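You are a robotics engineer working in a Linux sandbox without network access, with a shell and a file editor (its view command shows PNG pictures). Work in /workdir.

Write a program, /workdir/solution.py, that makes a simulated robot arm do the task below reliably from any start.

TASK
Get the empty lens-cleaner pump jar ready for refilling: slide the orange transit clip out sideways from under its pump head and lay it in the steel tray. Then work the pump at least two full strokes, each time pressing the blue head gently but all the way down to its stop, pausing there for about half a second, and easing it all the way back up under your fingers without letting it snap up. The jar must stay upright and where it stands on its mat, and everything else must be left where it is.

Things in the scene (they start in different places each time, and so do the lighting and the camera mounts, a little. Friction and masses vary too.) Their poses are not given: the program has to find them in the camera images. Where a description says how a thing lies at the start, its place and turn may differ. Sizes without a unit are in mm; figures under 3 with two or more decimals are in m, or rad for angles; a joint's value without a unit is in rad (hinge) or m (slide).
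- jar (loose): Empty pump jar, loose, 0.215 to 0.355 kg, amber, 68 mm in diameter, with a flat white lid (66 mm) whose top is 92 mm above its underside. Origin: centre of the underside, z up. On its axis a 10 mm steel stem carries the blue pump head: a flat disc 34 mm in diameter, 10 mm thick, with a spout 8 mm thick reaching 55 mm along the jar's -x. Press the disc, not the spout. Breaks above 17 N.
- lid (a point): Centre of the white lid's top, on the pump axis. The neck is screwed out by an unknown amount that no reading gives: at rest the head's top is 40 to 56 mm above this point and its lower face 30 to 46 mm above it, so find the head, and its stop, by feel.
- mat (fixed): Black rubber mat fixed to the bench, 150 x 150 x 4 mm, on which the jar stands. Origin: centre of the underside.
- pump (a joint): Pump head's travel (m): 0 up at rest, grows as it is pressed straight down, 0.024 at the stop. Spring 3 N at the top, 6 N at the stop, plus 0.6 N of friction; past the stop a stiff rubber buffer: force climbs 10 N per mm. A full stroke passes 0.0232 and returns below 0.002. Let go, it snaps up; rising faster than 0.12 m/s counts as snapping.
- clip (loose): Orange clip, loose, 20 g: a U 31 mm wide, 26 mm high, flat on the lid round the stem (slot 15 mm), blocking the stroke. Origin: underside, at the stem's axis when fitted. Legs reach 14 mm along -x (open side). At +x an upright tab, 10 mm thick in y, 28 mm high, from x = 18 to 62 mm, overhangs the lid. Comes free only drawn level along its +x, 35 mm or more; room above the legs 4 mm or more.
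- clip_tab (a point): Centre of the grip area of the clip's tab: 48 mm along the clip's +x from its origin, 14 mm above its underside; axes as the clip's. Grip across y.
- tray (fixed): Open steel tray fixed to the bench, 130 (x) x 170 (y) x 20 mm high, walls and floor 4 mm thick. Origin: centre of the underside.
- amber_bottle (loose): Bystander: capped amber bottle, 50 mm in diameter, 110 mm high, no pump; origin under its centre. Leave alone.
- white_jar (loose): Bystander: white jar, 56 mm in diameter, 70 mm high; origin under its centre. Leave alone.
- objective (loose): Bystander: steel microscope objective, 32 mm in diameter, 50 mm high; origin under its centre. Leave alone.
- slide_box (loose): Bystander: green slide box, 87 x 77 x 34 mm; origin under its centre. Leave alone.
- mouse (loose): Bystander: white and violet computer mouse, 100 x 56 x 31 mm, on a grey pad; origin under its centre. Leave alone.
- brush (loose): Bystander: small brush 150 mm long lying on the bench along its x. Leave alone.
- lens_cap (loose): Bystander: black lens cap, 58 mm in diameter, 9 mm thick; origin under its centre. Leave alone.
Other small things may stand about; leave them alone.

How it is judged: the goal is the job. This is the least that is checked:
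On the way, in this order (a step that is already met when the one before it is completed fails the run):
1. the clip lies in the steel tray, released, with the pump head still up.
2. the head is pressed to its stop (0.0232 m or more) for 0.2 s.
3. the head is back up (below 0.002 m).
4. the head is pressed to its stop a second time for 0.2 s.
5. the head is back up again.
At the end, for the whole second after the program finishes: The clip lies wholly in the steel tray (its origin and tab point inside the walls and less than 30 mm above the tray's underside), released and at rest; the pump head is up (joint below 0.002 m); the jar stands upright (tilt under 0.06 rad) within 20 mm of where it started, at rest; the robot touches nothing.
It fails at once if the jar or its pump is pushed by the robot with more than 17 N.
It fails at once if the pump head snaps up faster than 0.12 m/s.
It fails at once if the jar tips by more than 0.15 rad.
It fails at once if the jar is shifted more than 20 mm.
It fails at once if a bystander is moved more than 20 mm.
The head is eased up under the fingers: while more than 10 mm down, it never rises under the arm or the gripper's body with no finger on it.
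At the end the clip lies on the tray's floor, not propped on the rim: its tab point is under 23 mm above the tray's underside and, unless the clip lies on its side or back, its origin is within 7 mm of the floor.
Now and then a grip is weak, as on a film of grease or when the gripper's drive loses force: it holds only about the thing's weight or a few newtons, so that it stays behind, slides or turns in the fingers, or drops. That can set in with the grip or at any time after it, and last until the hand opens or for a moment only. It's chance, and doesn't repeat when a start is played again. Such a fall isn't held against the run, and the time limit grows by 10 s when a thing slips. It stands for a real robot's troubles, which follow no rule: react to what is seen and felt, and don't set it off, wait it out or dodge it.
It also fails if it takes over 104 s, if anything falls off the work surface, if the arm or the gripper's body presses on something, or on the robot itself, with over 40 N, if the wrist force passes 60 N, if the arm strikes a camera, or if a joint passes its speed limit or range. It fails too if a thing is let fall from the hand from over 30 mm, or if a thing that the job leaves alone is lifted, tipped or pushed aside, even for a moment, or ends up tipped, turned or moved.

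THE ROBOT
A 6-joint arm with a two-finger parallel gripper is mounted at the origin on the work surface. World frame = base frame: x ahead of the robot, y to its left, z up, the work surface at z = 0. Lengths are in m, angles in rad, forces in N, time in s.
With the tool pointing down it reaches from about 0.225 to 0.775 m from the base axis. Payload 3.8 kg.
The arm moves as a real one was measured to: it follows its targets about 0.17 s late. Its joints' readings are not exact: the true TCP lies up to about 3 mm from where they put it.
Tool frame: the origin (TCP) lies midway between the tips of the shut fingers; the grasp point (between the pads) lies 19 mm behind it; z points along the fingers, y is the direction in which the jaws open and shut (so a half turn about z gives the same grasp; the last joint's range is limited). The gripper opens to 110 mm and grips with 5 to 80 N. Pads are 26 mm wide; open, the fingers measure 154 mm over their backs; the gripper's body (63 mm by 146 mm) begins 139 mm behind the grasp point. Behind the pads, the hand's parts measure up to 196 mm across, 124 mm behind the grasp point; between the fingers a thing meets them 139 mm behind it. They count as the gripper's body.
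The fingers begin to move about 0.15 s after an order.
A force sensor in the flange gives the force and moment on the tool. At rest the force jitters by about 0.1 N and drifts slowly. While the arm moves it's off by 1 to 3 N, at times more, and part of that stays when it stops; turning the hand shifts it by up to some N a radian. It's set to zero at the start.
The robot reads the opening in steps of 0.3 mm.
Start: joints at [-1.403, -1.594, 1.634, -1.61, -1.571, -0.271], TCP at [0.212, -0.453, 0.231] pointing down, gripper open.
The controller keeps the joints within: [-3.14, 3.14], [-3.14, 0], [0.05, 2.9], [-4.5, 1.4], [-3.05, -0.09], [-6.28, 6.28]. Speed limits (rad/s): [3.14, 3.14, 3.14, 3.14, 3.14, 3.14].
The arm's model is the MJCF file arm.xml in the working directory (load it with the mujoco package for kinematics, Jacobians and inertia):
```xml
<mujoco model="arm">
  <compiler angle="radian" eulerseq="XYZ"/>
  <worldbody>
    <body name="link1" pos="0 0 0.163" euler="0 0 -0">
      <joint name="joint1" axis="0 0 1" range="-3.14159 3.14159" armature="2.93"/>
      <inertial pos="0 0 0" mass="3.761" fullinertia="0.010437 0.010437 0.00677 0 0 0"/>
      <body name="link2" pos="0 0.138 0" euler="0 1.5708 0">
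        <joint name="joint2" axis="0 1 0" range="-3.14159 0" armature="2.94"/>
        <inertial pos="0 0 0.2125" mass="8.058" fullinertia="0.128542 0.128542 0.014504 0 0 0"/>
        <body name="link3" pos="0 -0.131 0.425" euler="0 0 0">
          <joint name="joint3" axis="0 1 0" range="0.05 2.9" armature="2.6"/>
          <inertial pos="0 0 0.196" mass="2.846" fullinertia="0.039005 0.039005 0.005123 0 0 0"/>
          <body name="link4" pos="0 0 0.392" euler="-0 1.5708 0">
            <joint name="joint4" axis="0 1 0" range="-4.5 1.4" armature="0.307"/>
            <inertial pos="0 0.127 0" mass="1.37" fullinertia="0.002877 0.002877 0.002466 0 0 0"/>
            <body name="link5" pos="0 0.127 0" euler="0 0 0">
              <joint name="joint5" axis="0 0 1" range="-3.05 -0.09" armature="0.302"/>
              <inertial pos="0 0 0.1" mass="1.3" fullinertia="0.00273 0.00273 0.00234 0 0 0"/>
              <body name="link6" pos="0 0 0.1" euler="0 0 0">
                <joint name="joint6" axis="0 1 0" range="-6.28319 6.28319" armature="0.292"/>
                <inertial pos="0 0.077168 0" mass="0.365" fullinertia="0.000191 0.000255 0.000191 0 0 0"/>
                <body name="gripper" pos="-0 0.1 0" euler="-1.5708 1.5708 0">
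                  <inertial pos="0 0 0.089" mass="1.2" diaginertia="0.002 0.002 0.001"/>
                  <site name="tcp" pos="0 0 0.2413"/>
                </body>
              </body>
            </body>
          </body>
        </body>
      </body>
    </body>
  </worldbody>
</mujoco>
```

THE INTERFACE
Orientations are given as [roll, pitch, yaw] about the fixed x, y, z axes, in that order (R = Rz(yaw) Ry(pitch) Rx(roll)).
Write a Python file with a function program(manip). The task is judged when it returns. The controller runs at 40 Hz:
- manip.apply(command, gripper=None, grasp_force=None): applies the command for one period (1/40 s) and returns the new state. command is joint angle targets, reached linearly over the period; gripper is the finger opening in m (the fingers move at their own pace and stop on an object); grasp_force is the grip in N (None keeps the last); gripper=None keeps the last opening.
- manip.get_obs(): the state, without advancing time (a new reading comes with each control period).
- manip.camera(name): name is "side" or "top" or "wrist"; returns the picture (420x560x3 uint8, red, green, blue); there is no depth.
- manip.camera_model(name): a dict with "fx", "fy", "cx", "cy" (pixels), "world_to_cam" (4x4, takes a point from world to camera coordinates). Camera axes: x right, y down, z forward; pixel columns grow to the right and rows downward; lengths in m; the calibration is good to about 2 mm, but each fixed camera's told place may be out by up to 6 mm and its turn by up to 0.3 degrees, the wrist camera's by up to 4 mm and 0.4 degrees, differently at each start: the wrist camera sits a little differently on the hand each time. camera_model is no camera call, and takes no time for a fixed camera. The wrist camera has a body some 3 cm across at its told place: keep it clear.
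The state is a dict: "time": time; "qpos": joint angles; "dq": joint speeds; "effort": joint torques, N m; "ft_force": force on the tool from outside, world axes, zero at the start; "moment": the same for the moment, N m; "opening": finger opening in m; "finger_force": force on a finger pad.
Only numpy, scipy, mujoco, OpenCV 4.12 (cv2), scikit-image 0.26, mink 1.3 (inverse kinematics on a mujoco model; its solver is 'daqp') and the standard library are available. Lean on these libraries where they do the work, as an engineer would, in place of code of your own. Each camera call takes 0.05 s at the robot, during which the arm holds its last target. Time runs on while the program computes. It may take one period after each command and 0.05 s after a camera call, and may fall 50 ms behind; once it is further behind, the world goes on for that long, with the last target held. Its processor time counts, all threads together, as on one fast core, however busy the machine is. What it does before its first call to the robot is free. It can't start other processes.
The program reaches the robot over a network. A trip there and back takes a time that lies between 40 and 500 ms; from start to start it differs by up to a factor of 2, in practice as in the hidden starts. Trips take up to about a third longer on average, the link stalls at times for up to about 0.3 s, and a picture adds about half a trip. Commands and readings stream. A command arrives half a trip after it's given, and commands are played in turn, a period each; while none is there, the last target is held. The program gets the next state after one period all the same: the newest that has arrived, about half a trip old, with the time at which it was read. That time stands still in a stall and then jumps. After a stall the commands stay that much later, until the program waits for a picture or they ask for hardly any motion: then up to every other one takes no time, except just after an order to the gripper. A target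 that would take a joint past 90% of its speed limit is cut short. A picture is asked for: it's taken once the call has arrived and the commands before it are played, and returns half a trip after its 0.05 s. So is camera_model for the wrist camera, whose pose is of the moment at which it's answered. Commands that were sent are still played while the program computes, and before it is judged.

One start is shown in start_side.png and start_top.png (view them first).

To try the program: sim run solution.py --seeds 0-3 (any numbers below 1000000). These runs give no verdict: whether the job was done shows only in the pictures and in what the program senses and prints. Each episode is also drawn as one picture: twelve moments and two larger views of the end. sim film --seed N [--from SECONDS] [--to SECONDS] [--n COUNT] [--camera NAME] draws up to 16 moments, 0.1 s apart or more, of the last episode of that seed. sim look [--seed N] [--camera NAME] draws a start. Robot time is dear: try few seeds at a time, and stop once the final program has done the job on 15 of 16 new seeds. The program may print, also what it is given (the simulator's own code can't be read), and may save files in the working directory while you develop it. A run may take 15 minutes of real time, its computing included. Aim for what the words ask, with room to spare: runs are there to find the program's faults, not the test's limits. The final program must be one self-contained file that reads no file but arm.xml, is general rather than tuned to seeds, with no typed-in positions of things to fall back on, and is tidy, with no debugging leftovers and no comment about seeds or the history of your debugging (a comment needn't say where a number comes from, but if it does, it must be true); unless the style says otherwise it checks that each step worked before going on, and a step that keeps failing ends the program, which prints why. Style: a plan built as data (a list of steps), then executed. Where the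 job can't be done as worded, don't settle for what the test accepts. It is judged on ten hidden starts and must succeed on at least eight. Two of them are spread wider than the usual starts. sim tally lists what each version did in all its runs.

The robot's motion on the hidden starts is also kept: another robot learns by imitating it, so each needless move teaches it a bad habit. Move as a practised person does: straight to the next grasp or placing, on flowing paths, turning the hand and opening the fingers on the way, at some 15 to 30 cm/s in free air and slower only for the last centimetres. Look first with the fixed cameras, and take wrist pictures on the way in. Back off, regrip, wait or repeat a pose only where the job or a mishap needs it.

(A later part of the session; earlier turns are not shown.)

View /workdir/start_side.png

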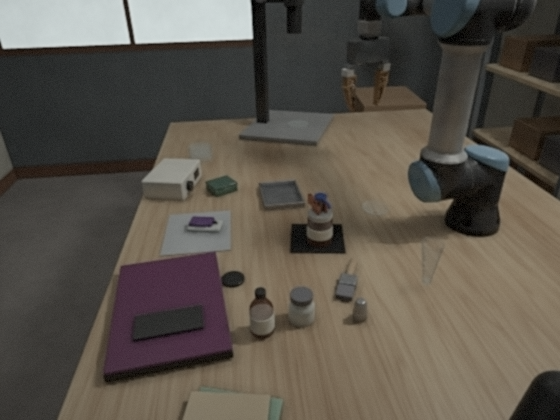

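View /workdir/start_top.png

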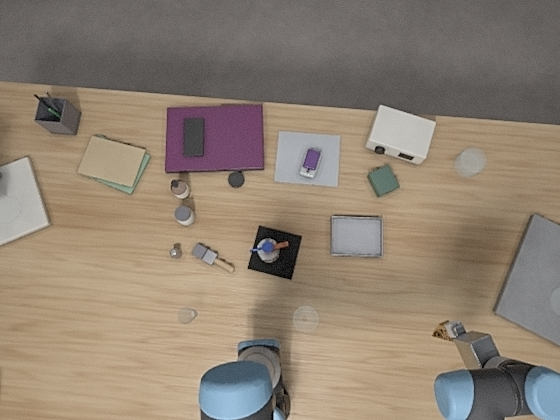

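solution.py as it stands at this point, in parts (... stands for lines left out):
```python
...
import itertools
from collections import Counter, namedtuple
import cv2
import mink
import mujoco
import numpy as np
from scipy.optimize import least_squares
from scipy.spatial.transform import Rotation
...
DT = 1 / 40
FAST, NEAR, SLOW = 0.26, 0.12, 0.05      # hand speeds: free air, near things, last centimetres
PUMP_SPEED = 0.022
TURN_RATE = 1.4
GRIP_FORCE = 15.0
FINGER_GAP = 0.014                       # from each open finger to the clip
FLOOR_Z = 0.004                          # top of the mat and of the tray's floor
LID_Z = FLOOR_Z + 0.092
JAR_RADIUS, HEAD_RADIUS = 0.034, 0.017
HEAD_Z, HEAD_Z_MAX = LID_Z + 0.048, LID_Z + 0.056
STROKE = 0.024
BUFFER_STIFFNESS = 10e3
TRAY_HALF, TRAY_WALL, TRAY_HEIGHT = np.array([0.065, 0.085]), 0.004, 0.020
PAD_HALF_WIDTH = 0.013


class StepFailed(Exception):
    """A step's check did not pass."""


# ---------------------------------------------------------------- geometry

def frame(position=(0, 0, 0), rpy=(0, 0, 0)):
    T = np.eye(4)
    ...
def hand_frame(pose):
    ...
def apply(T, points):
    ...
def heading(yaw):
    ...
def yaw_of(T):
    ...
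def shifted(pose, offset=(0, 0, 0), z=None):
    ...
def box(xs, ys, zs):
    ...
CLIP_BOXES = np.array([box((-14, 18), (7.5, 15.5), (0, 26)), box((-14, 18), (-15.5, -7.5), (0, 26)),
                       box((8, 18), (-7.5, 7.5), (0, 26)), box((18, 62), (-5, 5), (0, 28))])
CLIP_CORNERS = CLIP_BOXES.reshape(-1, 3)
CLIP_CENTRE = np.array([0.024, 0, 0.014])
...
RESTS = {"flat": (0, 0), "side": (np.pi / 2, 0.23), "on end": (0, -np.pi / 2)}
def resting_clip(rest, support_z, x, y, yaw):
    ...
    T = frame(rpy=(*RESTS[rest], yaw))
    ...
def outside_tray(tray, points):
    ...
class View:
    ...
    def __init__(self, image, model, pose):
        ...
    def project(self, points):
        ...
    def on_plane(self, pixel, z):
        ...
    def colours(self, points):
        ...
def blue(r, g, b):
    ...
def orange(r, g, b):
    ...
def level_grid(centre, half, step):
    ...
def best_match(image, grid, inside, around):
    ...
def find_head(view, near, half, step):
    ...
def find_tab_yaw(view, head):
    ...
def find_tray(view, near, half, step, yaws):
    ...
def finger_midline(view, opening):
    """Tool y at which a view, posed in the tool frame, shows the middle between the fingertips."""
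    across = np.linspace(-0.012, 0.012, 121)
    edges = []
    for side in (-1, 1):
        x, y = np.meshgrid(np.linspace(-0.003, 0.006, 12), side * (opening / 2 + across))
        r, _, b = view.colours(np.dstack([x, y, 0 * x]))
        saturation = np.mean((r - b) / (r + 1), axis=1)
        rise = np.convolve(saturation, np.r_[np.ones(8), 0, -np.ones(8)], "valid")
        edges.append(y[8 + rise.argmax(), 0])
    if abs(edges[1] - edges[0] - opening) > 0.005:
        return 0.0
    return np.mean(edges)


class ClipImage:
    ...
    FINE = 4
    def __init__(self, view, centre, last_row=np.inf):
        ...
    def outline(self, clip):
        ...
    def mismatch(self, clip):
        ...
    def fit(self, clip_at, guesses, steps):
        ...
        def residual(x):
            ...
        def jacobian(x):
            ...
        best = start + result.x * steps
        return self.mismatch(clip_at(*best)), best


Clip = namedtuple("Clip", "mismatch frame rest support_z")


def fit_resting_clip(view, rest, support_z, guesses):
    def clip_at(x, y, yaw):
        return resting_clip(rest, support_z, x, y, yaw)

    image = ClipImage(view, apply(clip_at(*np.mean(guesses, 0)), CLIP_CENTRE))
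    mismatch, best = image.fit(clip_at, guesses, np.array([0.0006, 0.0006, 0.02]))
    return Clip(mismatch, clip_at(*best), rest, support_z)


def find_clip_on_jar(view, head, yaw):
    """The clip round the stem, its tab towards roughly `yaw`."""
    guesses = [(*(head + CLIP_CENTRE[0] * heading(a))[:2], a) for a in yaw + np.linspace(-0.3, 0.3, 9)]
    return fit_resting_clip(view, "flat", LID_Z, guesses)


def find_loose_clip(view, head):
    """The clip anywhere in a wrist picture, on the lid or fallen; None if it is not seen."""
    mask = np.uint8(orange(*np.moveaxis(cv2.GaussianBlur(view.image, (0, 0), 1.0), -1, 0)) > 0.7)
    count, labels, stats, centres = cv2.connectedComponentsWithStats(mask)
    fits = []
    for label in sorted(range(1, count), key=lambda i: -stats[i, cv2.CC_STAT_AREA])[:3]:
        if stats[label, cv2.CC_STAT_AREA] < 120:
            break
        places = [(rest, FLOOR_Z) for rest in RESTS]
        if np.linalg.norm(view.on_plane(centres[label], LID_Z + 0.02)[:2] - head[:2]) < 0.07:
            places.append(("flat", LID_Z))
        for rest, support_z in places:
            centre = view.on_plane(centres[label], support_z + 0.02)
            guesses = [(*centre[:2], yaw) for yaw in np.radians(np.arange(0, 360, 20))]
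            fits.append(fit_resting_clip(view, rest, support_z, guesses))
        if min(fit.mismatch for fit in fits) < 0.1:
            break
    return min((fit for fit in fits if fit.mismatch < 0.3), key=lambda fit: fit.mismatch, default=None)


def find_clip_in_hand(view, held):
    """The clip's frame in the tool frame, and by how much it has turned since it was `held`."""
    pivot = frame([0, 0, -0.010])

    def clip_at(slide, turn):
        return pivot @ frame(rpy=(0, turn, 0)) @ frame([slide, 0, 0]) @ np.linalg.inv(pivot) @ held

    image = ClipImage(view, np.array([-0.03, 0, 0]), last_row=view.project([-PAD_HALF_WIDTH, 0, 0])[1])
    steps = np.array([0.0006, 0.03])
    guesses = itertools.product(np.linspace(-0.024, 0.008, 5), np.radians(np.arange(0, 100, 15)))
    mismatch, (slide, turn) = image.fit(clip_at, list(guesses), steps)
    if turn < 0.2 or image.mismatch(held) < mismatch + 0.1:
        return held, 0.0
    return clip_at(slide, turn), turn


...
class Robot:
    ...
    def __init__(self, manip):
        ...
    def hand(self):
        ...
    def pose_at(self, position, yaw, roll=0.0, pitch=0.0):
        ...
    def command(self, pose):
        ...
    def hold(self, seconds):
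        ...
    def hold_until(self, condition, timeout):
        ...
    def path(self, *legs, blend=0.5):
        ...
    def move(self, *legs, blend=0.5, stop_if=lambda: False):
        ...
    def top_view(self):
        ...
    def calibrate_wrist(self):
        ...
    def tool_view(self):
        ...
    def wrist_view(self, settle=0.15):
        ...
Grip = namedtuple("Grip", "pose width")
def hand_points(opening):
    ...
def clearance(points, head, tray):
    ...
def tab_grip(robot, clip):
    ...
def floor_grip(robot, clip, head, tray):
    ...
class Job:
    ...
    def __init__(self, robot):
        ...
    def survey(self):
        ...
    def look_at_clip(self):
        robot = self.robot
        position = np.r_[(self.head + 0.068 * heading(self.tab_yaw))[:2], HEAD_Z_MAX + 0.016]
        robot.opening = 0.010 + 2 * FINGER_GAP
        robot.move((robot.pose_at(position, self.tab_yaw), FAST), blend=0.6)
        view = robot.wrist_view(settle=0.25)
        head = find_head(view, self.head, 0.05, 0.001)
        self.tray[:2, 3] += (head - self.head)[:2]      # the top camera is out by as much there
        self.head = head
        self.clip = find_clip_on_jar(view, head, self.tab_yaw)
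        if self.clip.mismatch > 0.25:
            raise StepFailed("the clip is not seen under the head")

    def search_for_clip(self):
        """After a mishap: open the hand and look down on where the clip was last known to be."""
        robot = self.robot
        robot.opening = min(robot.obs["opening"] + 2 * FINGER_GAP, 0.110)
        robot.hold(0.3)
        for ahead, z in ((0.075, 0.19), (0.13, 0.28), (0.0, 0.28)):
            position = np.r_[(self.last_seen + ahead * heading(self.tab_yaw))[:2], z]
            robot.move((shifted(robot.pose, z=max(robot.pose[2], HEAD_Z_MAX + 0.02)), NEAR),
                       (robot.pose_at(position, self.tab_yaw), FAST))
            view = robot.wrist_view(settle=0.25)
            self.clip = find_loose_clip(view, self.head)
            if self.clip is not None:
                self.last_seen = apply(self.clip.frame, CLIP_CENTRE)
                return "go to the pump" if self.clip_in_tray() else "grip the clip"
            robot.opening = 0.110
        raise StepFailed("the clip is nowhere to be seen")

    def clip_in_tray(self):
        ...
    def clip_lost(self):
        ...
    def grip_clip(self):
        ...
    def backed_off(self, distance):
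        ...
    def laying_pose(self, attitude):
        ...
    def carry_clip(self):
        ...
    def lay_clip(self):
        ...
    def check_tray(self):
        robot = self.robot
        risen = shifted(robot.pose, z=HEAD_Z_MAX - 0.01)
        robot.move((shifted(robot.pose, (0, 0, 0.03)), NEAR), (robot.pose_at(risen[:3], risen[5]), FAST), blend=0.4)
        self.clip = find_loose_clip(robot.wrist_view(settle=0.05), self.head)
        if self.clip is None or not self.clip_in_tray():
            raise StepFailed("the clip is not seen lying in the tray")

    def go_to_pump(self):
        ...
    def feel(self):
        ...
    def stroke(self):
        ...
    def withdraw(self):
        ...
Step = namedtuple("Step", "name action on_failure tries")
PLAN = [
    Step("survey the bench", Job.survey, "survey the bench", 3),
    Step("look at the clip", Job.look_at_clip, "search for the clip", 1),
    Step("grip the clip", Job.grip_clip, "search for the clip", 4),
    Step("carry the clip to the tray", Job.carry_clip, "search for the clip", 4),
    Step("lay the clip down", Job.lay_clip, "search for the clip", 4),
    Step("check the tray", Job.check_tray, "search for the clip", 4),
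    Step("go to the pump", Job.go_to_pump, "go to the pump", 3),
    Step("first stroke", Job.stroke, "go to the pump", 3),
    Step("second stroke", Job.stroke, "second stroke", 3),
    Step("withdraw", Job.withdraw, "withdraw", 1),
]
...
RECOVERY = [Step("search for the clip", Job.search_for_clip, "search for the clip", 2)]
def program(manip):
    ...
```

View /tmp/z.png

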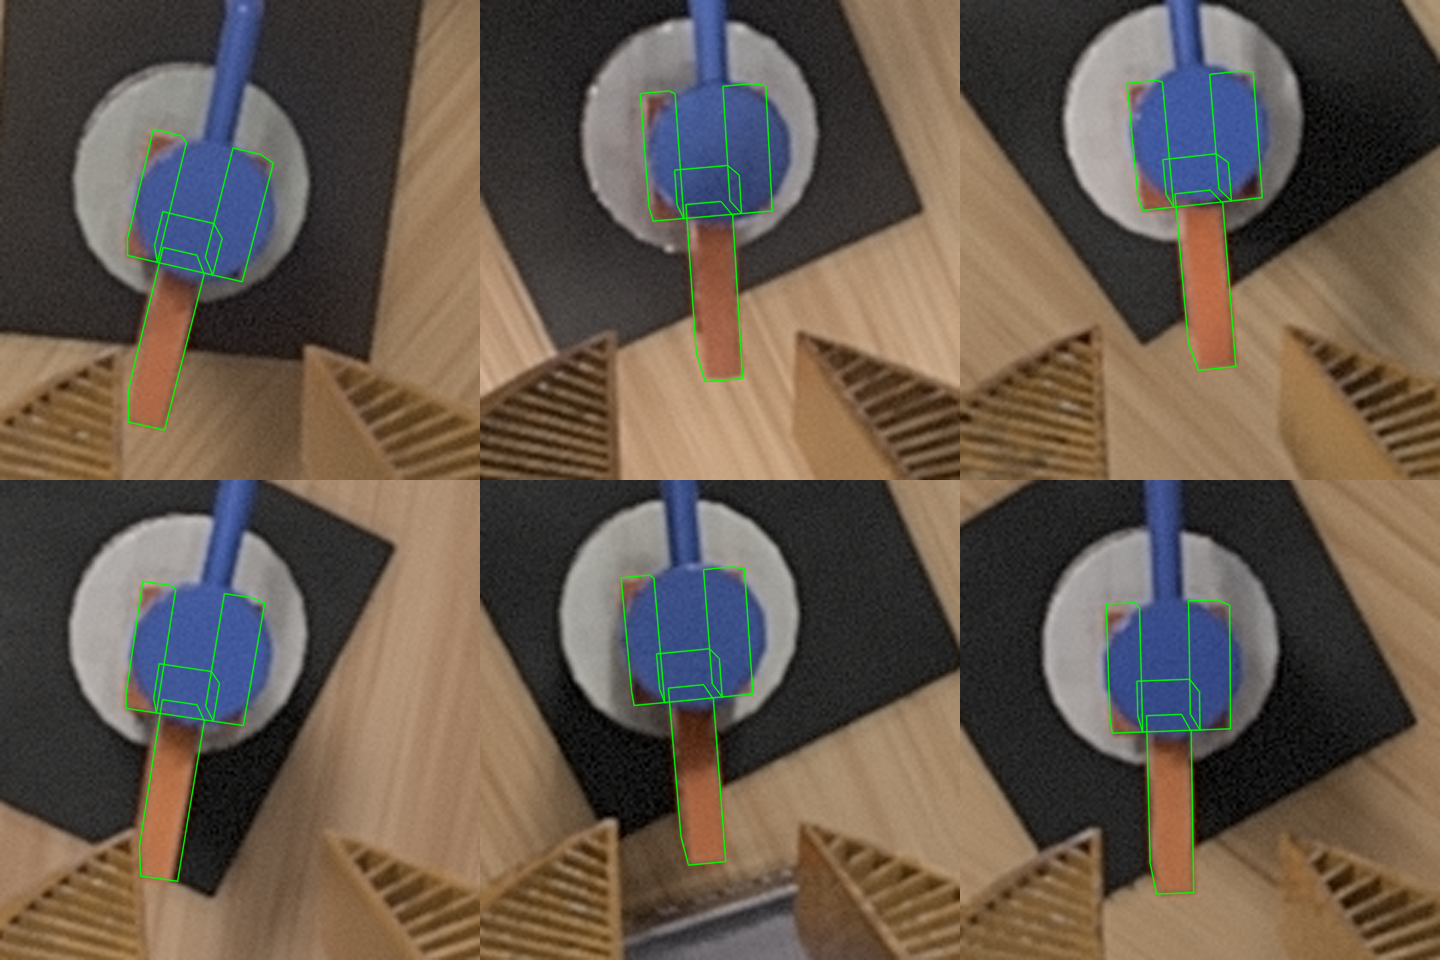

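```bash
cd /workdir; cat > dev/t5.py <<'E'
import sys;sys.path.insert(0,'.')
import solution
from solution import *
import pickle,glob,inspect
src=inspect.getsource(finger_midline).replace("    if abs(","    print(np.round(np.array(edges)*1e3,1),round((edges[1]-edges[0])*1e3,1),round(np.mean(edges)*1e3,2))\n    if abs(")
exec(src)
class M:
    def __init__(s,D): s.D=D
    def get_obs(s): return s.D['obs']
for f in sorted(glob.glob('dev/p0_*')):
    D=pickle.load(open(f,'rb'));r=Robot(M(D))
    finger_midline(View(D['wrist'],D['wrist_m'],np.linalg.inv(D['wrist_m']['world_to_cam']@r.hand())),0.110446)
E
python dev/t5.py
```

```text
[-53.6  58.2] 111.8 2.3
[-56.8  61.4] 118.2 2.3
[-57.4  61.6] 119.0 2.1
[-56.8  55.6] 112.4 -0.6
[-55.2  54.6] 109.8 -0.3
[-58.4  61.6] 120.0 1.6
[-56.8  54. ] 110.8 -1.4
[-55.8  56.4] 112.2 0.3
```

```bash
cd /workdir; python - <<'E'
s=open('solution.py').read()
s=s.replace("np.linspace(-0.003, 0.006, 12)","np.linspace(0.002, 0.009, 12)")
s=s.replace("""        saturation = np.mean((r - b) / (r + 1), axis=1)
""","""        saturation = np.mean((r - b) / (r + 1), axis=1)
        saturation = np.minimum(saturation, np.percentile(saturation, 70))      # mutes the fingers' ribs
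""")
old=s[s.index("def fit_resting_clip"):s.index("def find_clip_in_hand")]
new='''def fit_resting_clip(view, rest, support_z, guesses):
    def clip_at(x, y, yaw):
        return resting_clip(rest, support_z, x, y, yaw)

    image = ClipImage(view, apply(clip_at(*np.mean(guesses, 0)), CLIP_CENTRE))
    mismatch, best = image.fit(clip_at, guesses, np.array([0.0006, 0.0006, 0.02]))
    return Clip(mismatch, clip_at(*best), rest, support_z)


def find_clip_on_jar(view, head, yaw, drawn=(0,)):
    """The clip on the lid, its tab towards roughly `yaw`, drawn out by about one of the given lengths."""
    guesses = [(*(head + (CLIP_CENTRE[0] + length) * heading(a))[:2], a)
               for a in yaw + np.linspace(-0.3, 0.3, 9) for length in drawn]
    return fit_resting_clip(view, "flat", LID_Z, guesses)


def find_fallen_clip(view):
    """The clip anywhere on the bench, the mat or in the tray; the best of the ways it can rest."""
    mask = np.uint8(orange(*np.moveaxis(cv2.GaussianBlur(view.image, (0, 0), 1.0), -1, 0)) > 0.7)
    count, _, stats, centres = cv2.connectedComponentsWithStats(mask)
    areas = stats[:, cv2.CC_STAT_AREA]
    best = Clip(1.0, None, None, None)
    for label in sorted((i for i in range(1, count) if areas[i] > 120), key=lambda i: -areas[i])[:3]:
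        centre = view.on_plane(centres[label], FLOOR_Z + 0.02)
        guesses = [(*(centre + 0.005 * heading(a))[:2], a) for a in np.radians(np.arange(0, 360, 20))]
        for rest in RESTS:
            best = min(best, fit_resting_clip(view, rest, FLOOR_Z, guesses), key=lambda clip: clip.mismatch)
            if best.mismatch < 0.04:
                return best
    return best


'''
s=s.replace(old,new)
s=s.replace('''            self.clip = find_loose_clip(view, self.head)
            if self.clip is not None:
''','''            on_jar = find_clip_on_jar(view, self.head, self.tab_yaw, drawn=np.arange(0, 0.035, 0.008))
            self.clip = min(on_jar, find_fallen_clip(view), key=lambda clip: clip.mismatch)
            if self.clip.mismatch < MAX_MISMATCH:
''')
s=s.replace('''find_loose_clip(robot.wrist_view(settle=0.05), self.head)
        if self.clip is None or''','''find_fallen_clip(robot.wrist_view(settle=0.05))
        if self.clip.mismatch > MAX_MISMATCH or''')
s=s.replace("self.clip.mismatch > 0.25","self.clip.mismatch > MAX_MISMATCH")
s=s.replace("PAD_HALF_WIDTH = 0.013\n","PAD_HALF_WIDTH = 0.013\nMAX_MISMATCH = 0.3                       # of a fitted clip outline with the picture\n")
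open('solution.py','w').write(s)
E
python dev/t5.py
cat > dev/wrap.py <<'E'

# ---- development recorder
import pickle as _pk
_program=program
class _Rec:
    def __init__(s,m): s.m=m;s.log=[];s.pics=[];s.job=None
    def apply(s,q,gripper=None,grasp_force=None):
        gripper,grasp_force=_fault(s,gripper,grasp_force)
        o=s.m.apply(q,gripper=gripper,grasp_force=grasp_force);s.log.append((s.job.robot.pose.copy(),gripper,o,s.step));return o
    def get_obs(s): return s.m.get_obs()
    def camera(s,n):
        im=s.m.camera(n);s.pics.append(dict(name=n,im=im,obs=s.m.get_obs(),step=s.step,mount=None if s.job.robot.mount is None else s.job.robot.mount.copy(),model=s.job.robot.wrist_model,held=s.job.held,head=s.job.head));return im
    def camera_model(s,n): return s.m.camera_model(n)
def _fault(s,g,f): return g,f
def program(manip):
    r=_Rec(manip)
    def w(st):
        def a(job):
            r.job=job;r.step=st.name
            try: return st.action(job)
            finally:
                if job.clip and st.name.split()[0] in('look','check','search') and job.clip.frame is not None: print('        clip',round(float(job.clip.mismatch),3),job.clip.rest,job.clip.support_z,apply(job.clip.frame,CLIP_CENTRE).round(4),round(yaw_of(job.clip.frame),3),'tray',job.tray[:2,3].round(3))
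                if st.name.split()[0] in('look','go'): print('        head',job.head.round(4))
                if st.name.split()[0] in('grip',) and job.grip: print('        grip',job.grip.pose.round(3),job.grip.width,job.robot.obs['opening'])
        return st._replace(action=a)
    PLAN[:]=[w(s) for s in PLAN];RECOVERY[:]=[w(s) for s in RECOVERY]
    try: _program(r)
    finally:
        k=int(r.pics[0]['im'][:100].sum())%100000 if 0 else '%03d_%03d'%tuple(np.abs(r.job.tray[:2,3]*1000))
        print('rec',k);_pk.dump(dict(log=r.log,pics=r.pics,tray=r.job.tray),open(f'/workdir/dev/rec/{k}.pkl','wb'))
E
mkdir -p dev/rec; cat solution.py dev/wrap.py > dev/run.py; time sim run dev/run.py --seeds 0-1
```

```text
[-53.6  58. ] 111.6 2.2
[-56.8  54.2] 111.0 -1.3
[-57.4  54.4] 111.8 -1.5
[-56.6  55.6] 112.2 -0.5
[-55.2  54.8] 110.0 -0.2
[-58.4  54.8] 113.2 -1.8
[-56.8  54. ] 110.8 -1.4
[-55.8  56.4] 112.2 0.3
seed 0: ran (65.0 s)
  peaks (forces smoothed over 0.04 s; joint_speed as a share of its limit): {'wrist_N': 6.06, 'joint_speed': 0.2}
  printed:
      0.0 s  survey the bench: done
            clip 0.052 flat 0.096 [0.5561 0.1161 0.11  ] -1.601 tray [ 0.512 -0.356]
            head [0.557 0.141 0.144]
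      4.5 s  look at the clip: done
            grip [0.555 0.094 0.102 0.    0.    4.682] 0.01 0.008694
      6.4 s  grip the clip: done
      9.9 s  carry the clip to the tray: done
     12.1 s  lay the clip down: done
            clip 0.018 flat 0.004 [ 0.5112 -0.357   0.018 ] -1.59 tray [ 0.512 -0.356]
     13.6 s  check the tray: done
            head [0.556 0.142 0.144]
     17.2 s  go to the pump: done
    stroke 0.14541811201830054 (np.float64(0.12486262839939016), np.float64(6.2582732532022955)) -0.9269306435453435
     39.9 s  first stroke: done
    stroke 0.14493346289266698 (np.float64(0.12437553026202725), np.float64(5.359261135396173)) -0.605072167264008
     62.7 s  second stroke: done
     63.5 s  withdraw: done
    rec 512_356
seed 1: ran (69.39 s, 0.07 s of it while the program computed)
  peaks (forces smoothed over 0.04 s; joint_speed as a share of its limit): {'wrist_N': 5.87, 'joint_speed': 0.24}
  printed:
      0.0 s  survey the bench: done
            clip 0.096 flat 0.096 [0.5063 0.1911 0.11  ] -1.168 tray [ 0.563 -0.219]
            head [0.496 0.213 0.144]
      4.3 s  look at the clip: done
            grip [0.515 0.171 0.102 0.    0.    5.116] 0.01 0.009016
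      6.2 s  grip the clip: done
      7.5 s  carry the clip to the tray: the clip slipped from the fingers
            clip 0.079 flat 0.096 [0.5076 0.191  0.11  ] -1.15 tray [ 0.563 -0.219]
      9.5 s  search for the clip: done
            grip [0.517 0.171 0.102 0.    0.    5.133] 0.01 0.008694
     11.9 s  grip the clip: done
     15.1 s  carry the clip to the tray: done
     17.1 s  lay the clip down: done
            clip 0.034 flat 0.004 [ 0.5626 -0.2198  0.018 ] -1.138 tray [ 0.563 -0.219]
     18.4 s  check the tray: done
            head [0.496 0.214 0.144]
     21.7 s  go to the pump: done
    stroke 0.14545243545488834 (np.float64(0.12490160164379158), np.float64(5.911470120011886)) -0.0045318459750605805
     44.4 s  first stroke: done
    stroke 0.14514025068799807 (np.float64(0.12457234459016783), np.float64(6.115918643018908)) -1.0793353138142006
     67.1 s  second stroke: done
     67.9 s  withdraw: done
    rec 563_219
seed 0 drawn, picture: /workdir/pics/film_16_0.png
seed 1 drawn, picture: /workdir/pics/film_16_1.png
2 run

real	3m49.240s
user	0m0.074s
sys	0m0.024s
```

```bash
cd /workdir; cat > dev/plot.py <<'E'
import sys;sys.path.insert(0,'.')
from solution import *
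import pickle
m=mujoco.MjModel.from_xml_path('arm.xml');d=mujoco.MjData(m)
def fk(q):
    d.qpos[:]=q;mujoco.mj_kinematics(m,d);return d.site_xpos[0].copy()
def load(k): return pickle.load(open(f'dev/rec/{k}.pkl','rb'))
def panel(series,W=1500,H=260,title=''):
    im=np.full((H,W,3),255,np.uint8)
    x0=min(s[0].min() for s in series);x1=max(s[0].max() for s in series);y0=min(s[1].min() for s in series);y1=max(s[1].max() for s in series)+1e-9
    X=lambda x:50+(x-x0)/(x1-x0)*(W-60);Y=lambda y:H-20-(y-y0)/(y1-y0)*(H-35)
    def ticks(a,b,n):
        s=10**np.floor(np.log10((b-a)/n));s*=[k for k in(1,2,5,10) if (b-a)/(s*k)<=n][0];return np.arange(np.ceil(a/s)*s,b,s)
    for t in ticks(x0,x1,30): cv2.line(im,(int(X(t)),0),(int(X(t)),H-20),(225,)*3);cv2.putText(im,f'{t:g}',(int(X(t))-10,H-5),0,.4,0)
    for t in ticks(y0,y1,10): cv2.line(im,(50,int(Y(t))),(W,int(Y(t))),(225,)*3);cv2.putText(im,f'{t:.4g}',(0,int(Y(t))+4),0,.4,0)
    for (x,y),c in zip(series,[(200,0,0),(0,0,220),(0,150,0),(0,150,200)]): cv2.polylines(im,[np.int32(np.c_[X(x),Y(y)])],False,c,1,cv2.LINE_AA)
    cv2.putText(im,title,(60,12),0,.5,0);return im
if __name__=='__main__':
    P=[]
    for k in sys.argv[2:]:
        L=[l for l in load(k)['log'] if any(w in l[3] for w in sys.argv[1].split(','))]
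        t=np.array([l[2]['time'] for l in L]);z=np.array([fk(l[2]['qpos'])[2] for l in L])*1e3;c=np.array([l[0][2] for l in L])*1e3;F=np.array([l[2]['ft_force'] for l in L])
        P+=[panel([(t,z),(t,c)],H=200,title=k+' z meas, cmd'),panel([(t,F[:,2])],H=200,title='Fz')]
        P+=[panel([(z,F[:,2])],H=220,title='Fz vs z')] if 'stroke' in sys.argv[1] else [panel([(t,F[:,0]-F[0,0]),(t,F[:,1]-F[0,1]),(t,np.array([l[2]['opening']*1e3 for l in L]).clip(0,15)),(t,np.array([l[2]['finger_force'] for l in L]))],H=220,title='Fx Fy opening fingerforce')]
    cv2.imwrite('/tmp/p.png',np.vstack(P))
E
python dev/plot.py stroke 512_356 563_219; cp /tmp/p.png /tmp/p1.png;  python dev/plot.py grip,carry,lay 512_356 563_219
```

View /tmp/p1.png

View /tmp/p.png

View /workdir/pics/film_16_1.png

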